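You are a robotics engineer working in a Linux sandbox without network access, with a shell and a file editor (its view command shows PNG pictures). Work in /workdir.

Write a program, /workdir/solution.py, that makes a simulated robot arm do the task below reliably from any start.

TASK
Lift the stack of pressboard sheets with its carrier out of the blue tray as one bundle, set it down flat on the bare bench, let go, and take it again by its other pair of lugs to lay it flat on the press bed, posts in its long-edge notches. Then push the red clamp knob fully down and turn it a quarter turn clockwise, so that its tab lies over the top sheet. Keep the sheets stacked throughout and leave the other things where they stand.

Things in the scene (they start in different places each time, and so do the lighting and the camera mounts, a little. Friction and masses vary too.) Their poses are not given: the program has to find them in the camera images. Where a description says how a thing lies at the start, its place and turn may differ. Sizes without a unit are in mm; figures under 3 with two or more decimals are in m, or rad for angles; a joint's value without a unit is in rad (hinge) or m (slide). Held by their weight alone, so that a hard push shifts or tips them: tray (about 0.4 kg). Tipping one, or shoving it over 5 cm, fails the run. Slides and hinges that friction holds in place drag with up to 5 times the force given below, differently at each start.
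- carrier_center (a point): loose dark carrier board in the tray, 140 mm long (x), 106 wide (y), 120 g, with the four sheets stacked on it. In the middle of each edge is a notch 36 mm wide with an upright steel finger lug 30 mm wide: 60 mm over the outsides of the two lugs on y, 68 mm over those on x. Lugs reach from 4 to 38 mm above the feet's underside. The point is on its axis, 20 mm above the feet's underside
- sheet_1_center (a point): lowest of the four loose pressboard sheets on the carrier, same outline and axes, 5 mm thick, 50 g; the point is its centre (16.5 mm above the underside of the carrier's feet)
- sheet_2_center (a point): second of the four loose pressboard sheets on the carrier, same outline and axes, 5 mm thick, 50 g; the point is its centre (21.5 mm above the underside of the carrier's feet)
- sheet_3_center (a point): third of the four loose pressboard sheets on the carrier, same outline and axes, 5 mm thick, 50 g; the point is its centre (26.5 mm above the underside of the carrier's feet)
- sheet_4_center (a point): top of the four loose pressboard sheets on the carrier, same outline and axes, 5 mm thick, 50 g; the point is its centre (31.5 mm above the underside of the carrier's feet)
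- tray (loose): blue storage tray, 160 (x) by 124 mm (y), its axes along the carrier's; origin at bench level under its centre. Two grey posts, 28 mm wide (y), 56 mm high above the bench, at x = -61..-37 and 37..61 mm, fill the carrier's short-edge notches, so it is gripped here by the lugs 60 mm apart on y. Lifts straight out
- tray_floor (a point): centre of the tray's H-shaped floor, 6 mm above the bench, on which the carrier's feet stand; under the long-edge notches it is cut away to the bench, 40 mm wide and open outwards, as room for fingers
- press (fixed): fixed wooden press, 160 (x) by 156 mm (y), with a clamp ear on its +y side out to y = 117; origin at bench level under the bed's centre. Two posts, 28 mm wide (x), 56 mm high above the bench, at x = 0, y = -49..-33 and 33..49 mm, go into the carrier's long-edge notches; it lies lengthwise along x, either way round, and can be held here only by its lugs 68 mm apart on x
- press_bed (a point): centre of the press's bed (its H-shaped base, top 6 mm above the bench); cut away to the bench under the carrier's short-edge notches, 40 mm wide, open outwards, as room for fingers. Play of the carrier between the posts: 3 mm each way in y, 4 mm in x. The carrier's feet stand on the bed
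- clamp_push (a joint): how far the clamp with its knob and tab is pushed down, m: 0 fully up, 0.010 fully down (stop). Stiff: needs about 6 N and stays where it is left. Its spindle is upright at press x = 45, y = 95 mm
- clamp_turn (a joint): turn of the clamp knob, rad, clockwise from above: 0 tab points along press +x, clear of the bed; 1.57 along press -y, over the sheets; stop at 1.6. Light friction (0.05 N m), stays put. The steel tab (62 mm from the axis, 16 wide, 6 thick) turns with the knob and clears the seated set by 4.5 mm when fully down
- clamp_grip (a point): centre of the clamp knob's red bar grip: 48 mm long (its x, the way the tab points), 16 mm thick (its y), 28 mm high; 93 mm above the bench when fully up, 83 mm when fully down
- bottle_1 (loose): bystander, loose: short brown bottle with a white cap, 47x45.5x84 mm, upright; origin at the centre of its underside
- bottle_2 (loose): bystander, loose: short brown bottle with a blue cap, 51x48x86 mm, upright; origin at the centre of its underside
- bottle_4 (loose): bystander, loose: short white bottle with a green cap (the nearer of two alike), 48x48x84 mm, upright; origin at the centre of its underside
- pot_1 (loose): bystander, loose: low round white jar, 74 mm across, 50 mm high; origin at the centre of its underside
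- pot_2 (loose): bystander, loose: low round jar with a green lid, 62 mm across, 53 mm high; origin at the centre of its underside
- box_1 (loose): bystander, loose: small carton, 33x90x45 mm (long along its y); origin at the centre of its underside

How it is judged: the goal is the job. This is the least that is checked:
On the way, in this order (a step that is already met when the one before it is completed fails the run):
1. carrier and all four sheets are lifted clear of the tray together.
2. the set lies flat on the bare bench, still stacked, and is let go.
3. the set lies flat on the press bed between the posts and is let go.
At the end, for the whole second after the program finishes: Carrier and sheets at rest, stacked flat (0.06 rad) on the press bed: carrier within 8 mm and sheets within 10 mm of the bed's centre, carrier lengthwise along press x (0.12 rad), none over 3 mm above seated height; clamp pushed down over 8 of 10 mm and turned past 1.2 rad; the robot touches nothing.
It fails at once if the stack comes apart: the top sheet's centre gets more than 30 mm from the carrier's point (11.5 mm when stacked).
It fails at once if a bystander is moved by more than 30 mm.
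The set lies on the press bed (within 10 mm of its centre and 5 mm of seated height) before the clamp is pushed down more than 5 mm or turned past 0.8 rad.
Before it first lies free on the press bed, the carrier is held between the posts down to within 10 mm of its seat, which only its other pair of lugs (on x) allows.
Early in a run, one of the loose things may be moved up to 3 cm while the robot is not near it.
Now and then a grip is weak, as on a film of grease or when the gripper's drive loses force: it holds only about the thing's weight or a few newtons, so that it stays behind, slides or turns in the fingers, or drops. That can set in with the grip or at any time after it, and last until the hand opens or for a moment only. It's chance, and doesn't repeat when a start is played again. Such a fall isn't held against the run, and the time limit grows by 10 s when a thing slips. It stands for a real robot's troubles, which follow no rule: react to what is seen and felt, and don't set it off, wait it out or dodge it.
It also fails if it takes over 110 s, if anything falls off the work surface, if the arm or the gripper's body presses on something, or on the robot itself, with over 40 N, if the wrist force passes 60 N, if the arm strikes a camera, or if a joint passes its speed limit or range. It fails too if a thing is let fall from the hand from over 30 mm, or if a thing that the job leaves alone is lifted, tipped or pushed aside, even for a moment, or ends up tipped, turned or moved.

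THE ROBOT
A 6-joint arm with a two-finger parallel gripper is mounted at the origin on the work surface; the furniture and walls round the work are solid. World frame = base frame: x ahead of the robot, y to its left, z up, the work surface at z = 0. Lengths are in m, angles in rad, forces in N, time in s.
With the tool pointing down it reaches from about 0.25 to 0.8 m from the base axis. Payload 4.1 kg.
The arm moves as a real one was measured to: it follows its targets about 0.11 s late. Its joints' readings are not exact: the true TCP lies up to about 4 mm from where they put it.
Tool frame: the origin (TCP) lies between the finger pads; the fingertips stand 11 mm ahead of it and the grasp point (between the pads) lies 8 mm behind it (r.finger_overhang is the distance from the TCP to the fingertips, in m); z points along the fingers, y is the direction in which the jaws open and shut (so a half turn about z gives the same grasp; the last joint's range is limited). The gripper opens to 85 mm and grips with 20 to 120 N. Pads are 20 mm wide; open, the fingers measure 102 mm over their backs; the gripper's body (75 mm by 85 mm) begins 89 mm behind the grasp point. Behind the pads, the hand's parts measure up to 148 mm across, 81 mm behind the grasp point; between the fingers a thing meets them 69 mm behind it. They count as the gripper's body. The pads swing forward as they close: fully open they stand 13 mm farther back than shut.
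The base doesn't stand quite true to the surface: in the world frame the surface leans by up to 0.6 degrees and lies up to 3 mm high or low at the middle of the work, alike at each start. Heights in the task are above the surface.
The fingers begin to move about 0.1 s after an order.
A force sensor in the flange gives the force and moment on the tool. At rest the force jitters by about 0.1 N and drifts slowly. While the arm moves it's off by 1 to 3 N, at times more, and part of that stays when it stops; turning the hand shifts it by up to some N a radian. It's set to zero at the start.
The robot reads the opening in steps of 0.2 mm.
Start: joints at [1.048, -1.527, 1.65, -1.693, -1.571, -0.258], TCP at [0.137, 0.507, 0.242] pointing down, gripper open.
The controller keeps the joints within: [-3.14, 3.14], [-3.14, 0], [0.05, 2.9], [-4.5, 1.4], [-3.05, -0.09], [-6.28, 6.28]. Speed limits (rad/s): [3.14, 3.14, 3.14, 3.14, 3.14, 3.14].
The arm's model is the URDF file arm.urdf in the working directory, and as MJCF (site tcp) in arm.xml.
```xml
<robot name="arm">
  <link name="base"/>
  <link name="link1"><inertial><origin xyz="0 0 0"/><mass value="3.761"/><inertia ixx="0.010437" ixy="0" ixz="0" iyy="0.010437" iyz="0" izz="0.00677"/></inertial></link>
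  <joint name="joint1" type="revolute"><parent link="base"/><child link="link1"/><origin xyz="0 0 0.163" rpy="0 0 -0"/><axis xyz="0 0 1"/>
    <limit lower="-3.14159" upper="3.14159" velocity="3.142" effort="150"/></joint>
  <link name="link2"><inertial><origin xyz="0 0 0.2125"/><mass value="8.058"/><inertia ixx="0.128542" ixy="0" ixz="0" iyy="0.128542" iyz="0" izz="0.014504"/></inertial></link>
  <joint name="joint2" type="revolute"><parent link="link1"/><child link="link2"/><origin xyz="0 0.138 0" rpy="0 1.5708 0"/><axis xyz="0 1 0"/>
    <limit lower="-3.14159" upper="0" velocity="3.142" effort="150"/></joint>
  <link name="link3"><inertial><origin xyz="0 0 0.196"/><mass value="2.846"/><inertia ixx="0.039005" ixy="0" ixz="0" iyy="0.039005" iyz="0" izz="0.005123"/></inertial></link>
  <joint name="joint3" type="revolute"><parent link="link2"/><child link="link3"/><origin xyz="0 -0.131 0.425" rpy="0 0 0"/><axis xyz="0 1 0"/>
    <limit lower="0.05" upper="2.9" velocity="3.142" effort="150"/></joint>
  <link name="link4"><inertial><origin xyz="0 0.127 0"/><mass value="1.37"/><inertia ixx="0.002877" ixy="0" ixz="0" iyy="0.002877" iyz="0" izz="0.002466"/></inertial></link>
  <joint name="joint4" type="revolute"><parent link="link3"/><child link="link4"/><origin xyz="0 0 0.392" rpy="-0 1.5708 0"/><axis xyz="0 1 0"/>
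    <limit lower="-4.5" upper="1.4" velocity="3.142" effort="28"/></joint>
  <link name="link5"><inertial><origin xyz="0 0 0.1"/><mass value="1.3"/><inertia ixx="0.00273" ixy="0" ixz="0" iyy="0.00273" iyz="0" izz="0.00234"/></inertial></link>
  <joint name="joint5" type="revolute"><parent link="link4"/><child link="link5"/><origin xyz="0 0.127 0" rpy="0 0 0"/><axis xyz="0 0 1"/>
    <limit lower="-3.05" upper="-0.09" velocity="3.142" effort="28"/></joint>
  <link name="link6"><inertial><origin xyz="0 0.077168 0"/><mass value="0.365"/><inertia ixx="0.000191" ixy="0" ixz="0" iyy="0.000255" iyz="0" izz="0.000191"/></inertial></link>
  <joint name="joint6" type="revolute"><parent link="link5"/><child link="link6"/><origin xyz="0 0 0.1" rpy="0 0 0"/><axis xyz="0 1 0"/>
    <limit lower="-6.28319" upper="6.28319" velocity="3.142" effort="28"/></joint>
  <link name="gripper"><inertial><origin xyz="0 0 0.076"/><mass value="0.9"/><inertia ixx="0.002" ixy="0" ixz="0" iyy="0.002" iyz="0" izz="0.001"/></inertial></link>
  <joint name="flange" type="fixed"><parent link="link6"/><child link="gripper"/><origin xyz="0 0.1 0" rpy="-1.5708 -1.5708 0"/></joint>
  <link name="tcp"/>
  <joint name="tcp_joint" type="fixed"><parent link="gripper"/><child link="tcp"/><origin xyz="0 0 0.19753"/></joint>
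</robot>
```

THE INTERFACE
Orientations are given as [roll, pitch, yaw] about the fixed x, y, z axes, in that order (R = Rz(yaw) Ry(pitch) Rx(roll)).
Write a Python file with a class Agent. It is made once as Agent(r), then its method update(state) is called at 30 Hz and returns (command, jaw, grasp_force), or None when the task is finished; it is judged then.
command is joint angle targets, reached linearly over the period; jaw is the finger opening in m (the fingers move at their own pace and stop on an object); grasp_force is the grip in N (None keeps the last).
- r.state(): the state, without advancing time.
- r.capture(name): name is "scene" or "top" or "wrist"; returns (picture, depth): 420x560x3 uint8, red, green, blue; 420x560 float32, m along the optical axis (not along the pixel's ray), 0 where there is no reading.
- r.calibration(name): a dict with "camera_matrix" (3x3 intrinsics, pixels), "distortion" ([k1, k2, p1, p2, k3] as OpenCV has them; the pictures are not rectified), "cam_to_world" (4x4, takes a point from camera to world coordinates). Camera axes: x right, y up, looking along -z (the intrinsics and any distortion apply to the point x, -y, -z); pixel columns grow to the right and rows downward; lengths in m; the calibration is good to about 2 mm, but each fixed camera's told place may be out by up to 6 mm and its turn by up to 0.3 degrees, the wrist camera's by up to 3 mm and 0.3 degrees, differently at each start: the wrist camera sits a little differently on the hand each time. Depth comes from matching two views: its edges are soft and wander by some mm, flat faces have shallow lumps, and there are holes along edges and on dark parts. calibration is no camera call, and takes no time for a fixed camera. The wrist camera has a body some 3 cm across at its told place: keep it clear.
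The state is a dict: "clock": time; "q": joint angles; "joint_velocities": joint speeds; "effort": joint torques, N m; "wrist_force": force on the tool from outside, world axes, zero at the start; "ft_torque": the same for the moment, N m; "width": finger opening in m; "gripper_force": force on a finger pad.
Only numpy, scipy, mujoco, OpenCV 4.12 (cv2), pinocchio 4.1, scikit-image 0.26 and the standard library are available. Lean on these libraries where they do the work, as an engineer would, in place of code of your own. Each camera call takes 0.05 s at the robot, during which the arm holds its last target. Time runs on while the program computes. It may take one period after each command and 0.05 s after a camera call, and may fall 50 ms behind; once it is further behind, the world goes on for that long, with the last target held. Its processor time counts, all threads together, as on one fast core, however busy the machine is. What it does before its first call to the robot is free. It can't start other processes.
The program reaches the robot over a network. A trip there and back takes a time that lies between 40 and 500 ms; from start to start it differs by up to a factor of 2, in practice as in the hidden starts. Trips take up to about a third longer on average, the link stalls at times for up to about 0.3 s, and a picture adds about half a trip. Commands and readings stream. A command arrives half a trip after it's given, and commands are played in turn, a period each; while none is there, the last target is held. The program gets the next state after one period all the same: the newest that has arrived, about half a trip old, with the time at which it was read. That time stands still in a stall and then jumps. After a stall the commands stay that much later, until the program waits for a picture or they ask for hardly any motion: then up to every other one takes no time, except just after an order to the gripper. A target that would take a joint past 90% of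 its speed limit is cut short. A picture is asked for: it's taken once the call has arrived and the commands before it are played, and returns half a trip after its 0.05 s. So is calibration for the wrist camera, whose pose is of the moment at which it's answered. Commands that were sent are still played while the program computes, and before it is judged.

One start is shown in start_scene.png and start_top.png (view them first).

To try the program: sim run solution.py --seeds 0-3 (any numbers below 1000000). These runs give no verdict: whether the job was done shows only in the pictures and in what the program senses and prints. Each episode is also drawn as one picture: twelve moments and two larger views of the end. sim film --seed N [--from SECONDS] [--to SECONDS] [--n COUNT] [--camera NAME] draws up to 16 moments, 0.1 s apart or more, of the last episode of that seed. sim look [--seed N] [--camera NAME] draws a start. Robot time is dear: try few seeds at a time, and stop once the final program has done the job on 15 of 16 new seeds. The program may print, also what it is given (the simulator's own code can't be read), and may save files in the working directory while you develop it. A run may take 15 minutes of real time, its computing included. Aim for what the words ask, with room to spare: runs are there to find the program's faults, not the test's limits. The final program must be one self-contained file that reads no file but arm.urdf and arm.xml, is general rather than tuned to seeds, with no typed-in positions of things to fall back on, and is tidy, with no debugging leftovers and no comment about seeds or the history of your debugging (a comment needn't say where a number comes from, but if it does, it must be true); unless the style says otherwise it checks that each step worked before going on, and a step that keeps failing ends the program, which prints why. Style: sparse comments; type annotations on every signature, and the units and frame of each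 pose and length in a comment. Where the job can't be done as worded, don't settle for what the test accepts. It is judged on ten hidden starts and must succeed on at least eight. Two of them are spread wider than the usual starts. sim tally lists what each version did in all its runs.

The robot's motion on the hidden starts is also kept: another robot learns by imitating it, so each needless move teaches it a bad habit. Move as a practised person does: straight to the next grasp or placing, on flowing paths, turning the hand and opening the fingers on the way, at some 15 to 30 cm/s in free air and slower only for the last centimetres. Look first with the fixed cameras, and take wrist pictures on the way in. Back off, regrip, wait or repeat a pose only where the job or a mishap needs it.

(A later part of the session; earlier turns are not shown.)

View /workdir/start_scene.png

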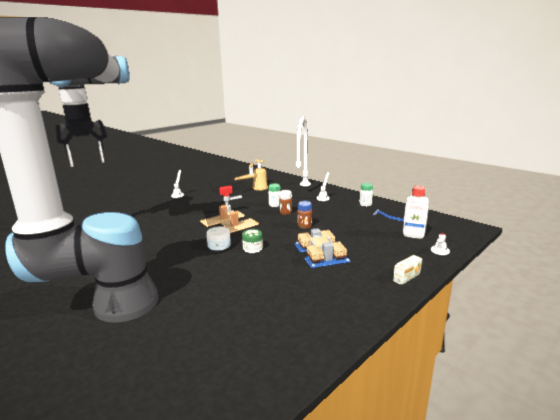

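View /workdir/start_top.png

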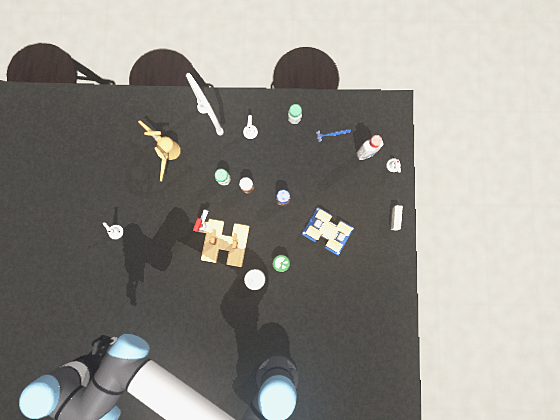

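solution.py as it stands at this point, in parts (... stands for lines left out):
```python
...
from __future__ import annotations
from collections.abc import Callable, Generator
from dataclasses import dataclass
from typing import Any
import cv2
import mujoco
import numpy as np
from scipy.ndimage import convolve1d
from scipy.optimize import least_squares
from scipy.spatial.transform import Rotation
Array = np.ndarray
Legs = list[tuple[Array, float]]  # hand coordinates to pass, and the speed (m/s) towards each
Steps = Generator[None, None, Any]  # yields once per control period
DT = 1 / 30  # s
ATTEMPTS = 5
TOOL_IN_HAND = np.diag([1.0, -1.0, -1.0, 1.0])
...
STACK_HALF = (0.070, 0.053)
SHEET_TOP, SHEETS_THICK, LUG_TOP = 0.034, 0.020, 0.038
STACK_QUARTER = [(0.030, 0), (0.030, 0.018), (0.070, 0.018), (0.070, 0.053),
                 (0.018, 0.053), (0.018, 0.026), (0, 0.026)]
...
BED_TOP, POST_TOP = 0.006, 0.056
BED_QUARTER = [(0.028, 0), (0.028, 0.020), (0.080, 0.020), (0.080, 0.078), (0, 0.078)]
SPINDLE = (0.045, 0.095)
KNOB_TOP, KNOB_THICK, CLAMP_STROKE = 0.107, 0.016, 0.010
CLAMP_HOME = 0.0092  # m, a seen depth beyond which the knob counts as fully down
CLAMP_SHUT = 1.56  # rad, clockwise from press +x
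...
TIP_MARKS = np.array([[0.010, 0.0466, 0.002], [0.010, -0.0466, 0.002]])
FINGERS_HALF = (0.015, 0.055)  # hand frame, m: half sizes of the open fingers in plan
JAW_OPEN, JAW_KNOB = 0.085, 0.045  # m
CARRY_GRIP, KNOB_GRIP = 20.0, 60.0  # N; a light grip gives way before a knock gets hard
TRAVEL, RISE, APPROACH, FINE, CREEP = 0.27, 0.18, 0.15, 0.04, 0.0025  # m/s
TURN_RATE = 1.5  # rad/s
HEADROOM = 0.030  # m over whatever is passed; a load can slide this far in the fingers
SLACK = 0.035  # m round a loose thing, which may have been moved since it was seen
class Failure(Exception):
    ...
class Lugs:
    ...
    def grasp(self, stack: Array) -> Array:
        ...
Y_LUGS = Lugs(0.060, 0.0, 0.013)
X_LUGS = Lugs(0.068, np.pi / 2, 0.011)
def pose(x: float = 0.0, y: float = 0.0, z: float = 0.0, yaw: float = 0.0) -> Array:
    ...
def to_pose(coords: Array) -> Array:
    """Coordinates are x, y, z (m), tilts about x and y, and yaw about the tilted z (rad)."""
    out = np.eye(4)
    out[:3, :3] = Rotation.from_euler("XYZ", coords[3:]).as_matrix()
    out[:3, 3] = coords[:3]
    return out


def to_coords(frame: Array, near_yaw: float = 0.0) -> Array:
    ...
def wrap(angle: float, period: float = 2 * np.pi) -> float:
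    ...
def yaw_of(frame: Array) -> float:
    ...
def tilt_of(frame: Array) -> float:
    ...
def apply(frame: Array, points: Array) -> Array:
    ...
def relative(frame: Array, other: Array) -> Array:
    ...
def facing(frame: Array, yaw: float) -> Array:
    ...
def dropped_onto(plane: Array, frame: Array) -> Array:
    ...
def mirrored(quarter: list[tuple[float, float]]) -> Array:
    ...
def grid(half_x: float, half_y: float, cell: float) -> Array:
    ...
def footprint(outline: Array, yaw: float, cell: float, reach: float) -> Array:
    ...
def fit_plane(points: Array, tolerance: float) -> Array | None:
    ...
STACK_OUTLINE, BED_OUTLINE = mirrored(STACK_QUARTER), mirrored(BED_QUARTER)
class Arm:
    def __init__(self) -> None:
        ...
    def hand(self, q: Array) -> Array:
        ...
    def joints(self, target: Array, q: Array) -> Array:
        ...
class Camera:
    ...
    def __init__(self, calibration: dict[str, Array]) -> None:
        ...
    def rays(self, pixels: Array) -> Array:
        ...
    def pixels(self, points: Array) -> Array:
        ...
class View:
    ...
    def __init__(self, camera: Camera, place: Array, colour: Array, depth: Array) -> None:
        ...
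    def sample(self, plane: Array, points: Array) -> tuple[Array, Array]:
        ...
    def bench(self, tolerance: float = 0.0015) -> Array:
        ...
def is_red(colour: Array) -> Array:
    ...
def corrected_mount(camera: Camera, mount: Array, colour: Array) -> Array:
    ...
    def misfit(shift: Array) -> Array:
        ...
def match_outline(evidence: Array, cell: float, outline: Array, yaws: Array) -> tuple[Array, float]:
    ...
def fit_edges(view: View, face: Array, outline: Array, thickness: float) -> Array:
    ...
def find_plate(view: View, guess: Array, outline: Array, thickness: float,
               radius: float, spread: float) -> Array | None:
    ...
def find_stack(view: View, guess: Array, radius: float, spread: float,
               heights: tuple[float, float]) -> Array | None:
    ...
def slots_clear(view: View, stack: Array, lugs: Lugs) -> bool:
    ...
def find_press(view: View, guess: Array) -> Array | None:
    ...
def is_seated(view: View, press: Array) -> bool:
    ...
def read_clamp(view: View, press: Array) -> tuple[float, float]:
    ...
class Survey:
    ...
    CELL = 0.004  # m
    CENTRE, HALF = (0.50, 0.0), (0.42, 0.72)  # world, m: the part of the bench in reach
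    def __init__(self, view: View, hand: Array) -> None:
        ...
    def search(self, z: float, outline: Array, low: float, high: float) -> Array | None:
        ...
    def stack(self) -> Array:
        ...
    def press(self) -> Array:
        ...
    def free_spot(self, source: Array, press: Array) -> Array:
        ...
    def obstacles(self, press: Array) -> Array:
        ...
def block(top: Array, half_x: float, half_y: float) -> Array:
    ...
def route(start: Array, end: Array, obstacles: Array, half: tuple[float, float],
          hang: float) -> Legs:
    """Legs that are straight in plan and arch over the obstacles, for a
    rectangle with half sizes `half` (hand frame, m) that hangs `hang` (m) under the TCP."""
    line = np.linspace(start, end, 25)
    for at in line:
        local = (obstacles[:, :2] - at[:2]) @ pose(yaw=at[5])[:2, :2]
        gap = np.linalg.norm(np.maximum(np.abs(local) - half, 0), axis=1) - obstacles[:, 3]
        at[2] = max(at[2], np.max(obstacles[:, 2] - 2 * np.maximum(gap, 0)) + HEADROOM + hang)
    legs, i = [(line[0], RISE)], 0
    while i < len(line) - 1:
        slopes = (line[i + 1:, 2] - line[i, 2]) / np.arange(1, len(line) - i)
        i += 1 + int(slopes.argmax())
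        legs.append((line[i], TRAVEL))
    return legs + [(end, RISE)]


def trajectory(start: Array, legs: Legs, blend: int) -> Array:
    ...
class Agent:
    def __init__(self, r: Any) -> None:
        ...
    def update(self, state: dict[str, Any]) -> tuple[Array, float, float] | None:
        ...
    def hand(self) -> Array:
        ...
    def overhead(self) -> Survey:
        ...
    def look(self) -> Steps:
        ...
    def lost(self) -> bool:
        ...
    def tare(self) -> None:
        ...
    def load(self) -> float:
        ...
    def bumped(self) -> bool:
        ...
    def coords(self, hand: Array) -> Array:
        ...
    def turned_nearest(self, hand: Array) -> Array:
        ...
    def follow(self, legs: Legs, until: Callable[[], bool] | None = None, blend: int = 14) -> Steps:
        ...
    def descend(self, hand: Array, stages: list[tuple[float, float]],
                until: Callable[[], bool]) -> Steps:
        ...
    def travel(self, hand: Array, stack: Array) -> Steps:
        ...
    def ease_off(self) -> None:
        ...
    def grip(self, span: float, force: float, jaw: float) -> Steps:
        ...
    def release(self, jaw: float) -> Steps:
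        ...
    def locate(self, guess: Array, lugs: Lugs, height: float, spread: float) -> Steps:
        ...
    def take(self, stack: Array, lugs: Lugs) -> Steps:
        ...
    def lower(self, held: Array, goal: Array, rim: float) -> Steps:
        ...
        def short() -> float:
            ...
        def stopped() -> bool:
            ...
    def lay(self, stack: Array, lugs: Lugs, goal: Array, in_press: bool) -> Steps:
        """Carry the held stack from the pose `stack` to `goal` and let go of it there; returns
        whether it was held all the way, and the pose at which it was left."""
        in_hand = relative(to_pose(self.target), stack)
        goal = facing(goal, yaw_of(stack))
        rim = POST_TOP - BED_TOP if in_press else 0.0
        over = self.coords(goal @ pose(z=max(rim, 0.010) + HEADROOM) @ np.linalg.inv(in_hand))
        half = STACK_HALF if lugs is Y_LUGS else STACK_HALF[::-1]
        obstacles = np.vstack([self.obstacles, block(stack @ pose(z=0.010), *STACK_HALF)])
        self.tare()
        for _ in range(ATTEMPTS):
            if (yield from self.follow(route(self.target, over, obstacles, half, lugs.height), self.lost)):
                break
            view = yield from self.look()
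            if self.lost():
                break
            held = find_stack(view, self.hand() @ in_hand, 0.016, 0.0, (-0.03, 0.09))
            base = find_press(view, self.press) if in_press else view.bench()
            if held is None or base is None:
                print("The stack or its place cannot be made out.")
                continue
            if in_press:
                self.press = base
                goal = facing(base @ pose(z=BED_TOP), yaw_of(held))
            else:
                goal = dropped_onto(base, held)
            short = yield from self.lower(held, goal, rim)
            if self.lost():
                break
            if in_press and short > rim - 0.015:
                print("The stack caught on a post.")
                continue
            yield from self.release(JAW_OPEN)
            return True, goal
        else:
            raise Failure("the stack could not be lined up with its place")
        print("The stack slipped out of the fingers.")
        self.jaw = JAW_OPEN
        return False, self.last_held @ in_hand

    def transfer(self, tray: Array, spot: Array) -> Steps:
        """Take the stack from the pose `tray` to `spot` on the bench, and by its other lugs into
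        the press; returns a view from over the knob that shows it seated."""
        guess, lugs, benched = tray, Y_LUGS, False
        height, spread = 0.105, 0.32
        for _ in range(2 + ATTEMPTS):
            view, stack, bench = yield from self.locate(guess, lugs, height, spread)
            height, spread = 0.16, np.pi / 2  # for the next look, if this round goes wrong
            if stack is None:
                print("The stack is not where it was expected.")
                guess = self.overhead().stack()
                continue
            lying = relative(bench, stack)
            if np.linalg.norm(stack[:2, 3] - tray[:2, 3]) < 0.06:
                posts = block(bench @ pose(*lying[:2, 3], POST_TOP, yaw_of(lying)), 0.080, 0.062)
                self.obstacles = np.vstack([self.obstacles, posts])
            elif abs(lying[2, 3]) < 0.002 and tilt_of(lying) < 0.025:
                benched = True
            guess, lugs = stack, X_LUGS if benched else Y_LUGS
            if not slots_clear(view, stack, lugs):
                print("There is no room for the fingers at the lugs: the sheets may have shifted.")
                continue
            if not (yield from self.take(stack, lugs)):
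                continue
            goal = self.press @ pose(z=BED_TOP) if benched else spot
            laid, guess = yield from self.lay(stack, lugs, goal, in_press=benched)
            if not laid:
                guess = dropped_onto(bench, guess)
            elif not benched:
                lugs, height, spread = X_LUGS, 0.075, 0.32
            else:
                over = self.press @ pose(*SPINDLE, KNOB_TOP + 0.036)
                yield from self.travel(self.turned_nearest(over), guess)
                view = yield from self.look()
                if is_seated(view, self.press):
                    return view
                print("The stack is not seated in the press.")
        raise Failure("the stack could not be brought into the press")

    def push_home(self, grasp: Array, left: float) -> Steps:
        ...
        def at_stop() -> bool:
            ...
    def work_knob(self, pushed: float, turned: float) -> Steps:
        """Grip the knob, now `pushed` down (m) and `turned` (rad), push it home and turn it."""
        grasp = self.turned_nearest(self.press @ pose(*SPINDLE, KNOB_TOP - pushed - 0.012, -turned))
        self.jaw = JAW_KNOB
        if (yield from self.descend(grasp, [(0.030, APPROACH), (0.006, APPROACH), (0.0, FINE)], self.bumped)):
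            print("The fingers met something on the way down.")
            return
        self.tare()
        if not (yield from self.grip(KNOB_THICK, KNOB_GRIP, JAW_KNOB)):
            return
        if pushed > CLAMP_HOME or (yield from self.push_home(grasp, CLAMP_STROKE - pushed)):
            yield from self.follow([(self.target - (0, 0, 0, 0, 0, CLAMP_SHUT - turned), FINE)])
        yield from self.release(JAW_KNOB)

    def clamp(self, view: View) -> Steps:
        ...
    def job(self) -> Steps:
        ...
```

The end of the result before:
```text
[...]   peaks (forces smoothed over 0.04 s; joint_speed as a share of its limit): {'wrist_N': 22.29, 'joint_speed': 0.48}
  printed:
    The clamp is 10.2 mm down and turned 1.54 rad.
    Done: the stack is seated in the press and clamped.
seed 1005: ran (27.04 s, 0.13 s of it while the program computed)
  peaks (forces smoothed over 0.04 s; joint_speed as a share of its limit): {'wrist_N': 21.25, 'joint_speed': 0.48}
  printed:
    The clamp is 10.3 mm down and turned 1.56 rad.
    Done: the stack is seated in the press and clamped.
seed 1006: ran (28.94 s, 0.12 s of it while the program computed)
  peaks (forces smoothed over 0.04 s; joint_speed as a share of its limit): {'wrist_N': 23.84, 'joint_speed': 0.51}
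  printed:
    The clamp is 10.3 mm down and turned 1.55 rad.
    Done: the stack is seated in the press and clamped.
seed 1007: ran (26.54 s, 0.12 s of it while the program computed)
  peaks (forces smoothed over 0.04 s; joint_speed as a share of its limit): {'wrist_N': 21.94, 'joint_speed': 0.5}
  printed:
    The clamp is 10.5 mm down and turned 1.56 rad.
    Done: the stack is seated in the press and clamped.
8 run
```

```bash
cd /workdir; cp solution.py /tmp/before.py; python3 - <<'E'
import ast
s=open('solution.py').read()
def rep(a,b):
    global s
    assert s.count(a)==1,a
    s=s.replace(a,b)
rep('''"""Legs that are straight in plan and arch over the obstacles, for a
    rectangle with half sizes `half` (hand frame, m) that hangs `hang` (m) under the TCP."""''',
'''"""Legs between two hand coordinates, straight in plan and arching over the obstacle rows, for
    a rectangle with half sizes `half` (hand frame, m) that hangs `hang` (m) under the TCP."""''')
rep('''self.descend(grasp, [(0.030, APPROACH), (0.006, APPROACH), (0.0, FINE)], self.bumped)):''',
'''self.descend(grasp, [(0.030, APPROACH), (0.006, APPROACH), (0.0, FINE)],
                                    self.bumped)):''')
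rep("height, spread = 0.105, 0.32\n","height, spread = 0.105, 0.32  # m over the stack's underside, rad\n")
rep("if in_press else 0.0\n","if in_press else 0.0  # m, to pass on the way down to `goal`\n")
rep("Coordinates are x, y, z (m)","Coordinates are world x, y, z (m)")
open('solution.py','w').write(s)
def d(t):
    m=ast.parse(t)
    for n in ast.walk(m):
        if isinstance(n,(ast.FunctionDef,ast.ClassDef,ast.Module)) and ast.get_docstring(n):n.body=n.body[1:]
    return ast.dump(m)
print('same code:',d(s)==d(open('/tmp/before.py').read()))
E
sim run solution.py --seeds 1008-1015 | grep -v drawn; python3 -c "
import cv2,glob
F=[glob.glob(f'pics/film_*_{s}.png')[0] for s in range(1000,1016)]
I=[cv2.imread(f) for f in F]
W=[cv2.resize(i[675:,:600],(400,300)) for i in I];T=[cv2.resize(i[760:1030,690:1070],(400,284)) for i in I]
for n,X in(('a',W),('b',T)):cv2.imwrite(f'/tmp/{n}.png',cv2.vconcat([cv2.hconcat(X[k:k+4]) for k in range(0,16,4)]))"; sim tally
```

View /tmp/a.png

View /tmp/b.png

```text
same code: True
seed 1008: ran (27.22 s, 0.06 s of it while the program computed)
  peaks (forces smoothed over 0.04 s; joint_speed as a share of its limit): {'wrist_N': 21.98, 'joint_speed': 0.49}
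  printed:
    The clamp is 10.4 mm down and turned 1.55 rad.
    Done: the stack is seated in the press and clamped.
seed 1009: ran (27.55 s, 0.07 s of it while the program computed)
  peaks (forces smoothed over 0.04 s; joint_speed as a share of its limit): {'wrist_N': 21.12, 'joint_speed': 0.52}
  printed:
    The clamp is 10.4 mm down and turned 1.55 rad.
    Done: the stack is seated in the press and clamped.
seed 1010: ran (27.47 s, 0.12 s of it while the program computed)
  peaks (forces smoothed over 0.04 s; joint_speed as a share of its limit): {'wrist_N': 22.44, 'joint_speed': 0.48}
  printed:
    The clamp is 10.4 mm down and turned 1.56 rad.
    Done: the stack is seated in the press and clamped.
seed 1011: ran (31.52 s, 0.07 s of it while the program computed)
  peaks (forces smoothed over 0.04 s; joint_speed as a share of its limit): {'wrist_N': 22.18, 'joint_speed': 0.52}
  printed:
    The stack slipped out of the fingers.
    The clamp is 10.4 mm down and turned 1.56 rad.
    Done: the stack is seated in the press and clamped.
seed 1012: ran (26.37 s, 0.1 s of it while the program computed)
  peaks (forces smoothed over 0.04 s; joint_speed as a share of its limit): {'wrist_N': 21.81, 'joint_speed': 0.48}
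  printed:
    The clamp is 10.4 mm down and turned 1.56 rad.
    Done: the stack is seated in the press and clamped.
seed 1013: ran (27.52 s, 0.11 s of it while the program computed)
  peaks (forces smoothed over 0.04 s; joint_speed as a share of its limit): {'wrist_N': 19.79, 'joint_speed': 0.48}
  printed:
    The clamp is 10.4 mm down and turned 1.56 rad.
    Done: the stack is seated in the press and clamped.
seed 1014: ran (26.47 s)
  peaks (forces smoothed over 0.04 s; joint_speed as a share of its limit): {'wrist_N': 20.71, 'joint_speed': 0.48}
  printed:
    The clamp is 10.4 mm down and turned 1.56 rad.
    Done: the stack is seated in the press and clamped.
seed 1015: ran (27.58 s, 0.09 s of it while the program computed)
  peaks (forces smoothed over 0.04 s; joint_speed as a share of its limit): {'wrist_N': 22.4, 'joint_speed': 0.52}
  printed:
    The clamp is 10.3 mm down and turned 1.55 rad.
    Done: the stack is seated in the press and clamped.
8 run
versions 1-2: 3 runs
version 3, dev_run.py: 1 runs, on seeds 0; peak wrist force 19 N, highest fall 1 mm, largest shift of a thing to be left alone 0 mm
version 4, dev_run.py: 4 runs, on seeds 1-4; peak wrist force 37 N, highest fall 2 mm, largest shift of a thing to be left alone 1 mm
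version 5, dev_run.py: 6 runs, on seeds 5-10; peak wrist force 23 N, highest fall 2 mm, largest shift of a thing to be left alone 1 mm
version 6, dev_run.py: 1 runs, on seeds 11; peak wrist force 20 N, highest fall 20 mm, largest shift of a thing to be left alone 50 mm
version 7, dev_run.py: 1 runs, on seeds 12; peak wrist force 62 N, highest fall 54 mm, largest shift of a thing to be left alone 0 mm
version 8, dev_run.py: 1 runs, on seeds 13; peak wrist force 60 N, highest fall 38 mm, largest shift of a thing to be left alone 12 mm
version 9, dev_run.py: 1 runs, on seeds 14; peak wrist force 42 N, highest fall 29 mm, largest shift of a thing to be left alone 1 mm
version 10, dev_run.py: 1 runs, on seeds 15; peak wrist force 21 N, highest fall 1 mm, largest shift of a thing to be left alone 0 mm
version 11, dev_run.py: 1 runs, on seeds 12; peak wrist force 61 N, highest fall 73 mm, largest shift of a thing to be left alone 0 mm
version 12, dev_run.py: 1 runs, on seeds 16; peak wrist force 22 N, highest fall 1 mm, largest shift of a thing to be left alone 0 mm
version 13, solution.py: 8 runs, on seeds 1000-1007; peak wrist force 25 N, highest fall 2 mm, largest shift of a thing to be left alone 1 mm
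version 14, solution.py as it stands: 8 runs, on seeds 1008-1015; peak wrist force 22 N, highest fall 2 mm, largest shift of a thing to be left alone 2 mm
```

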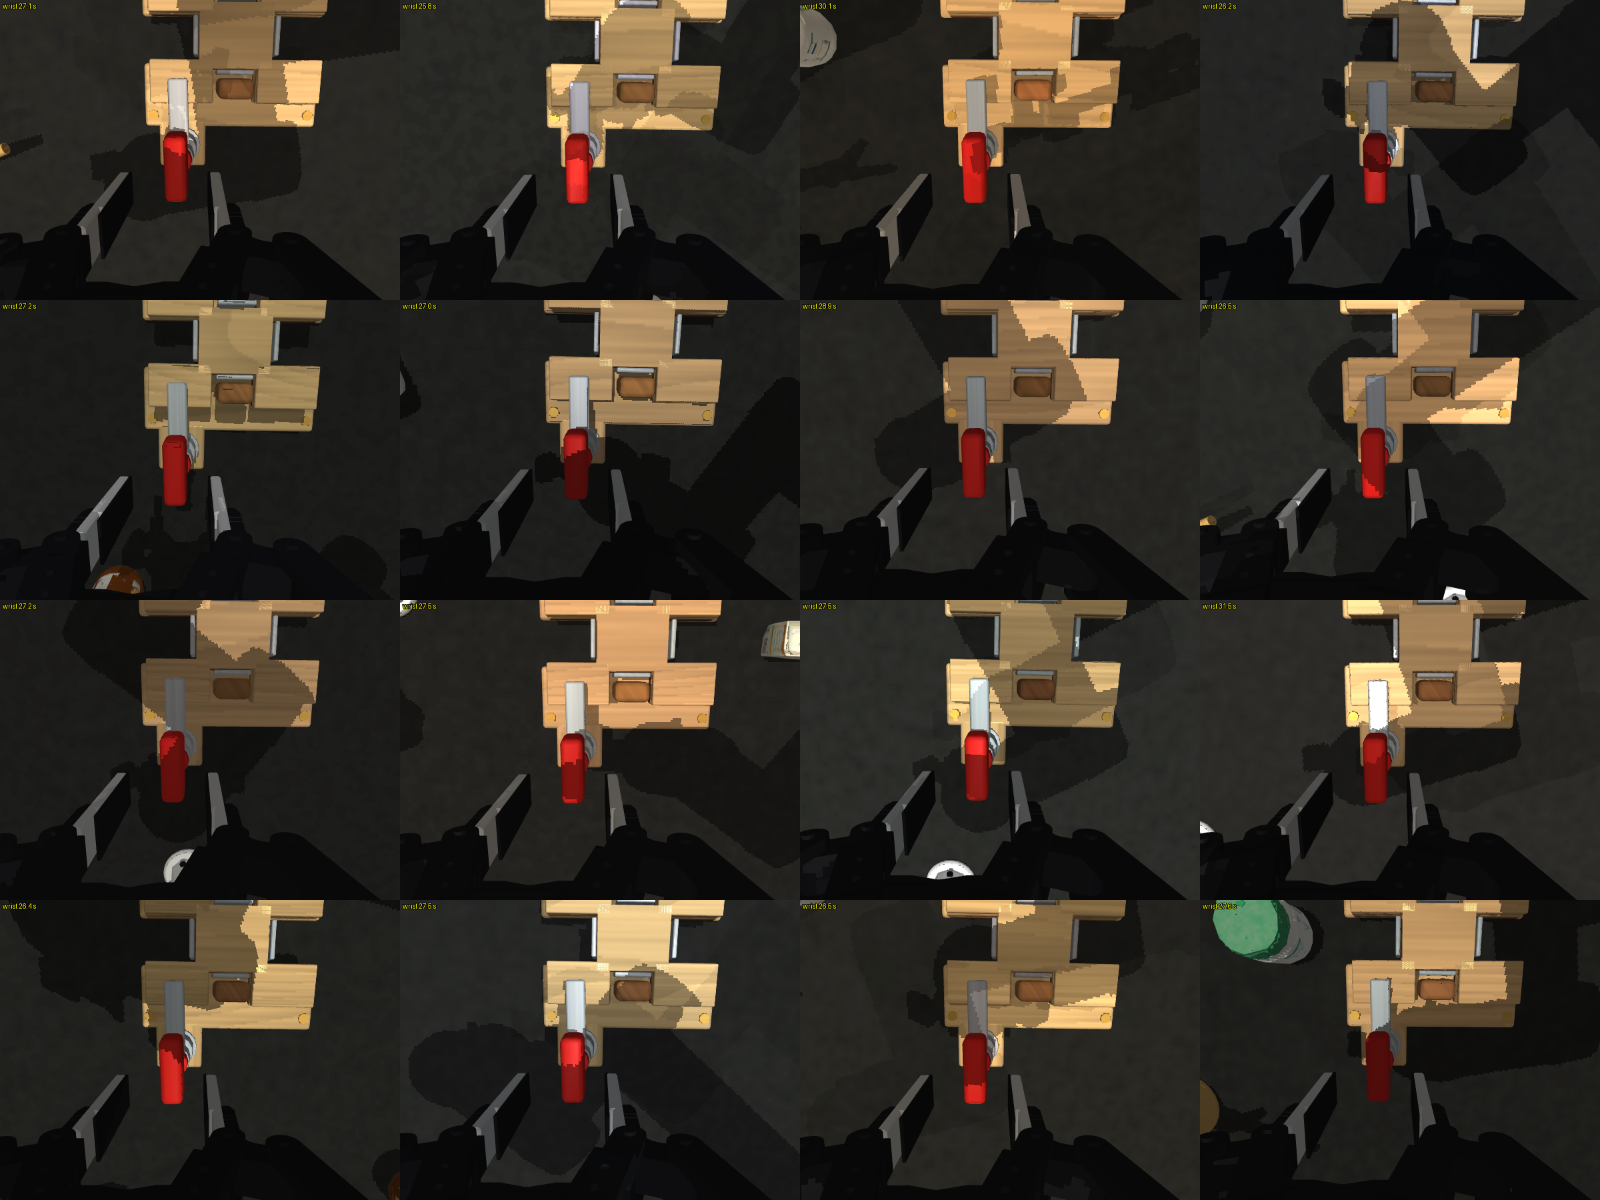

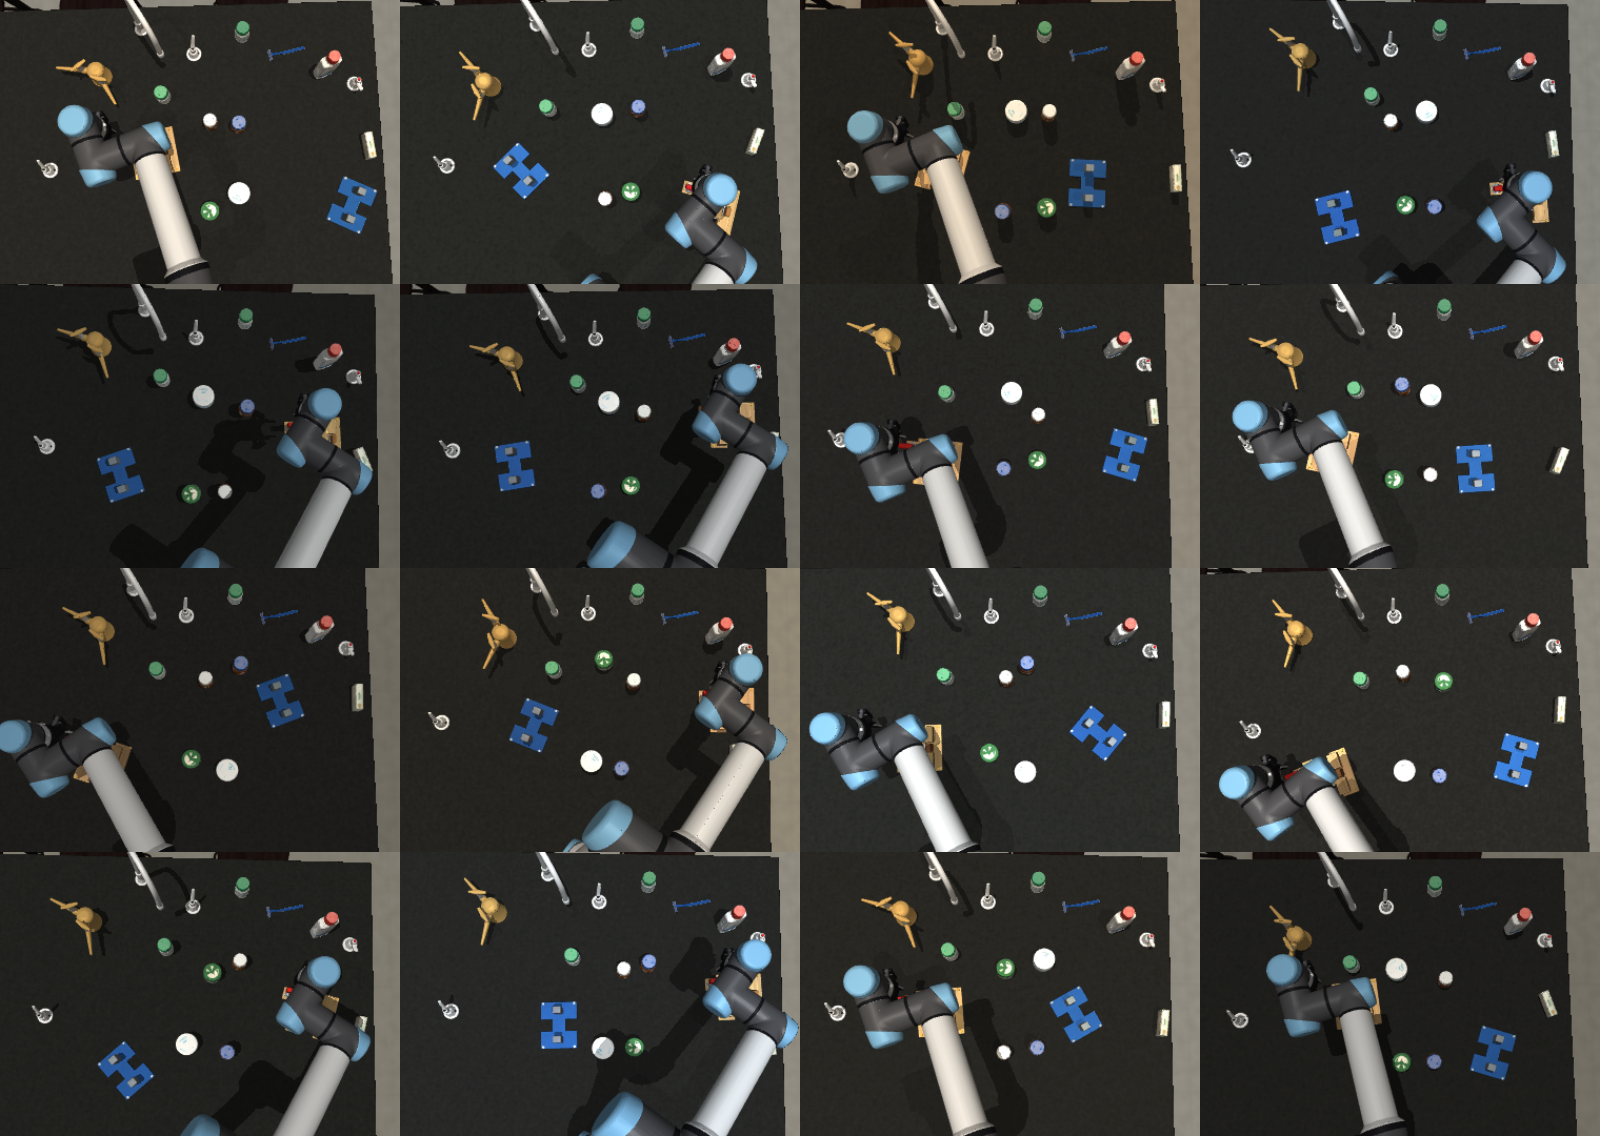

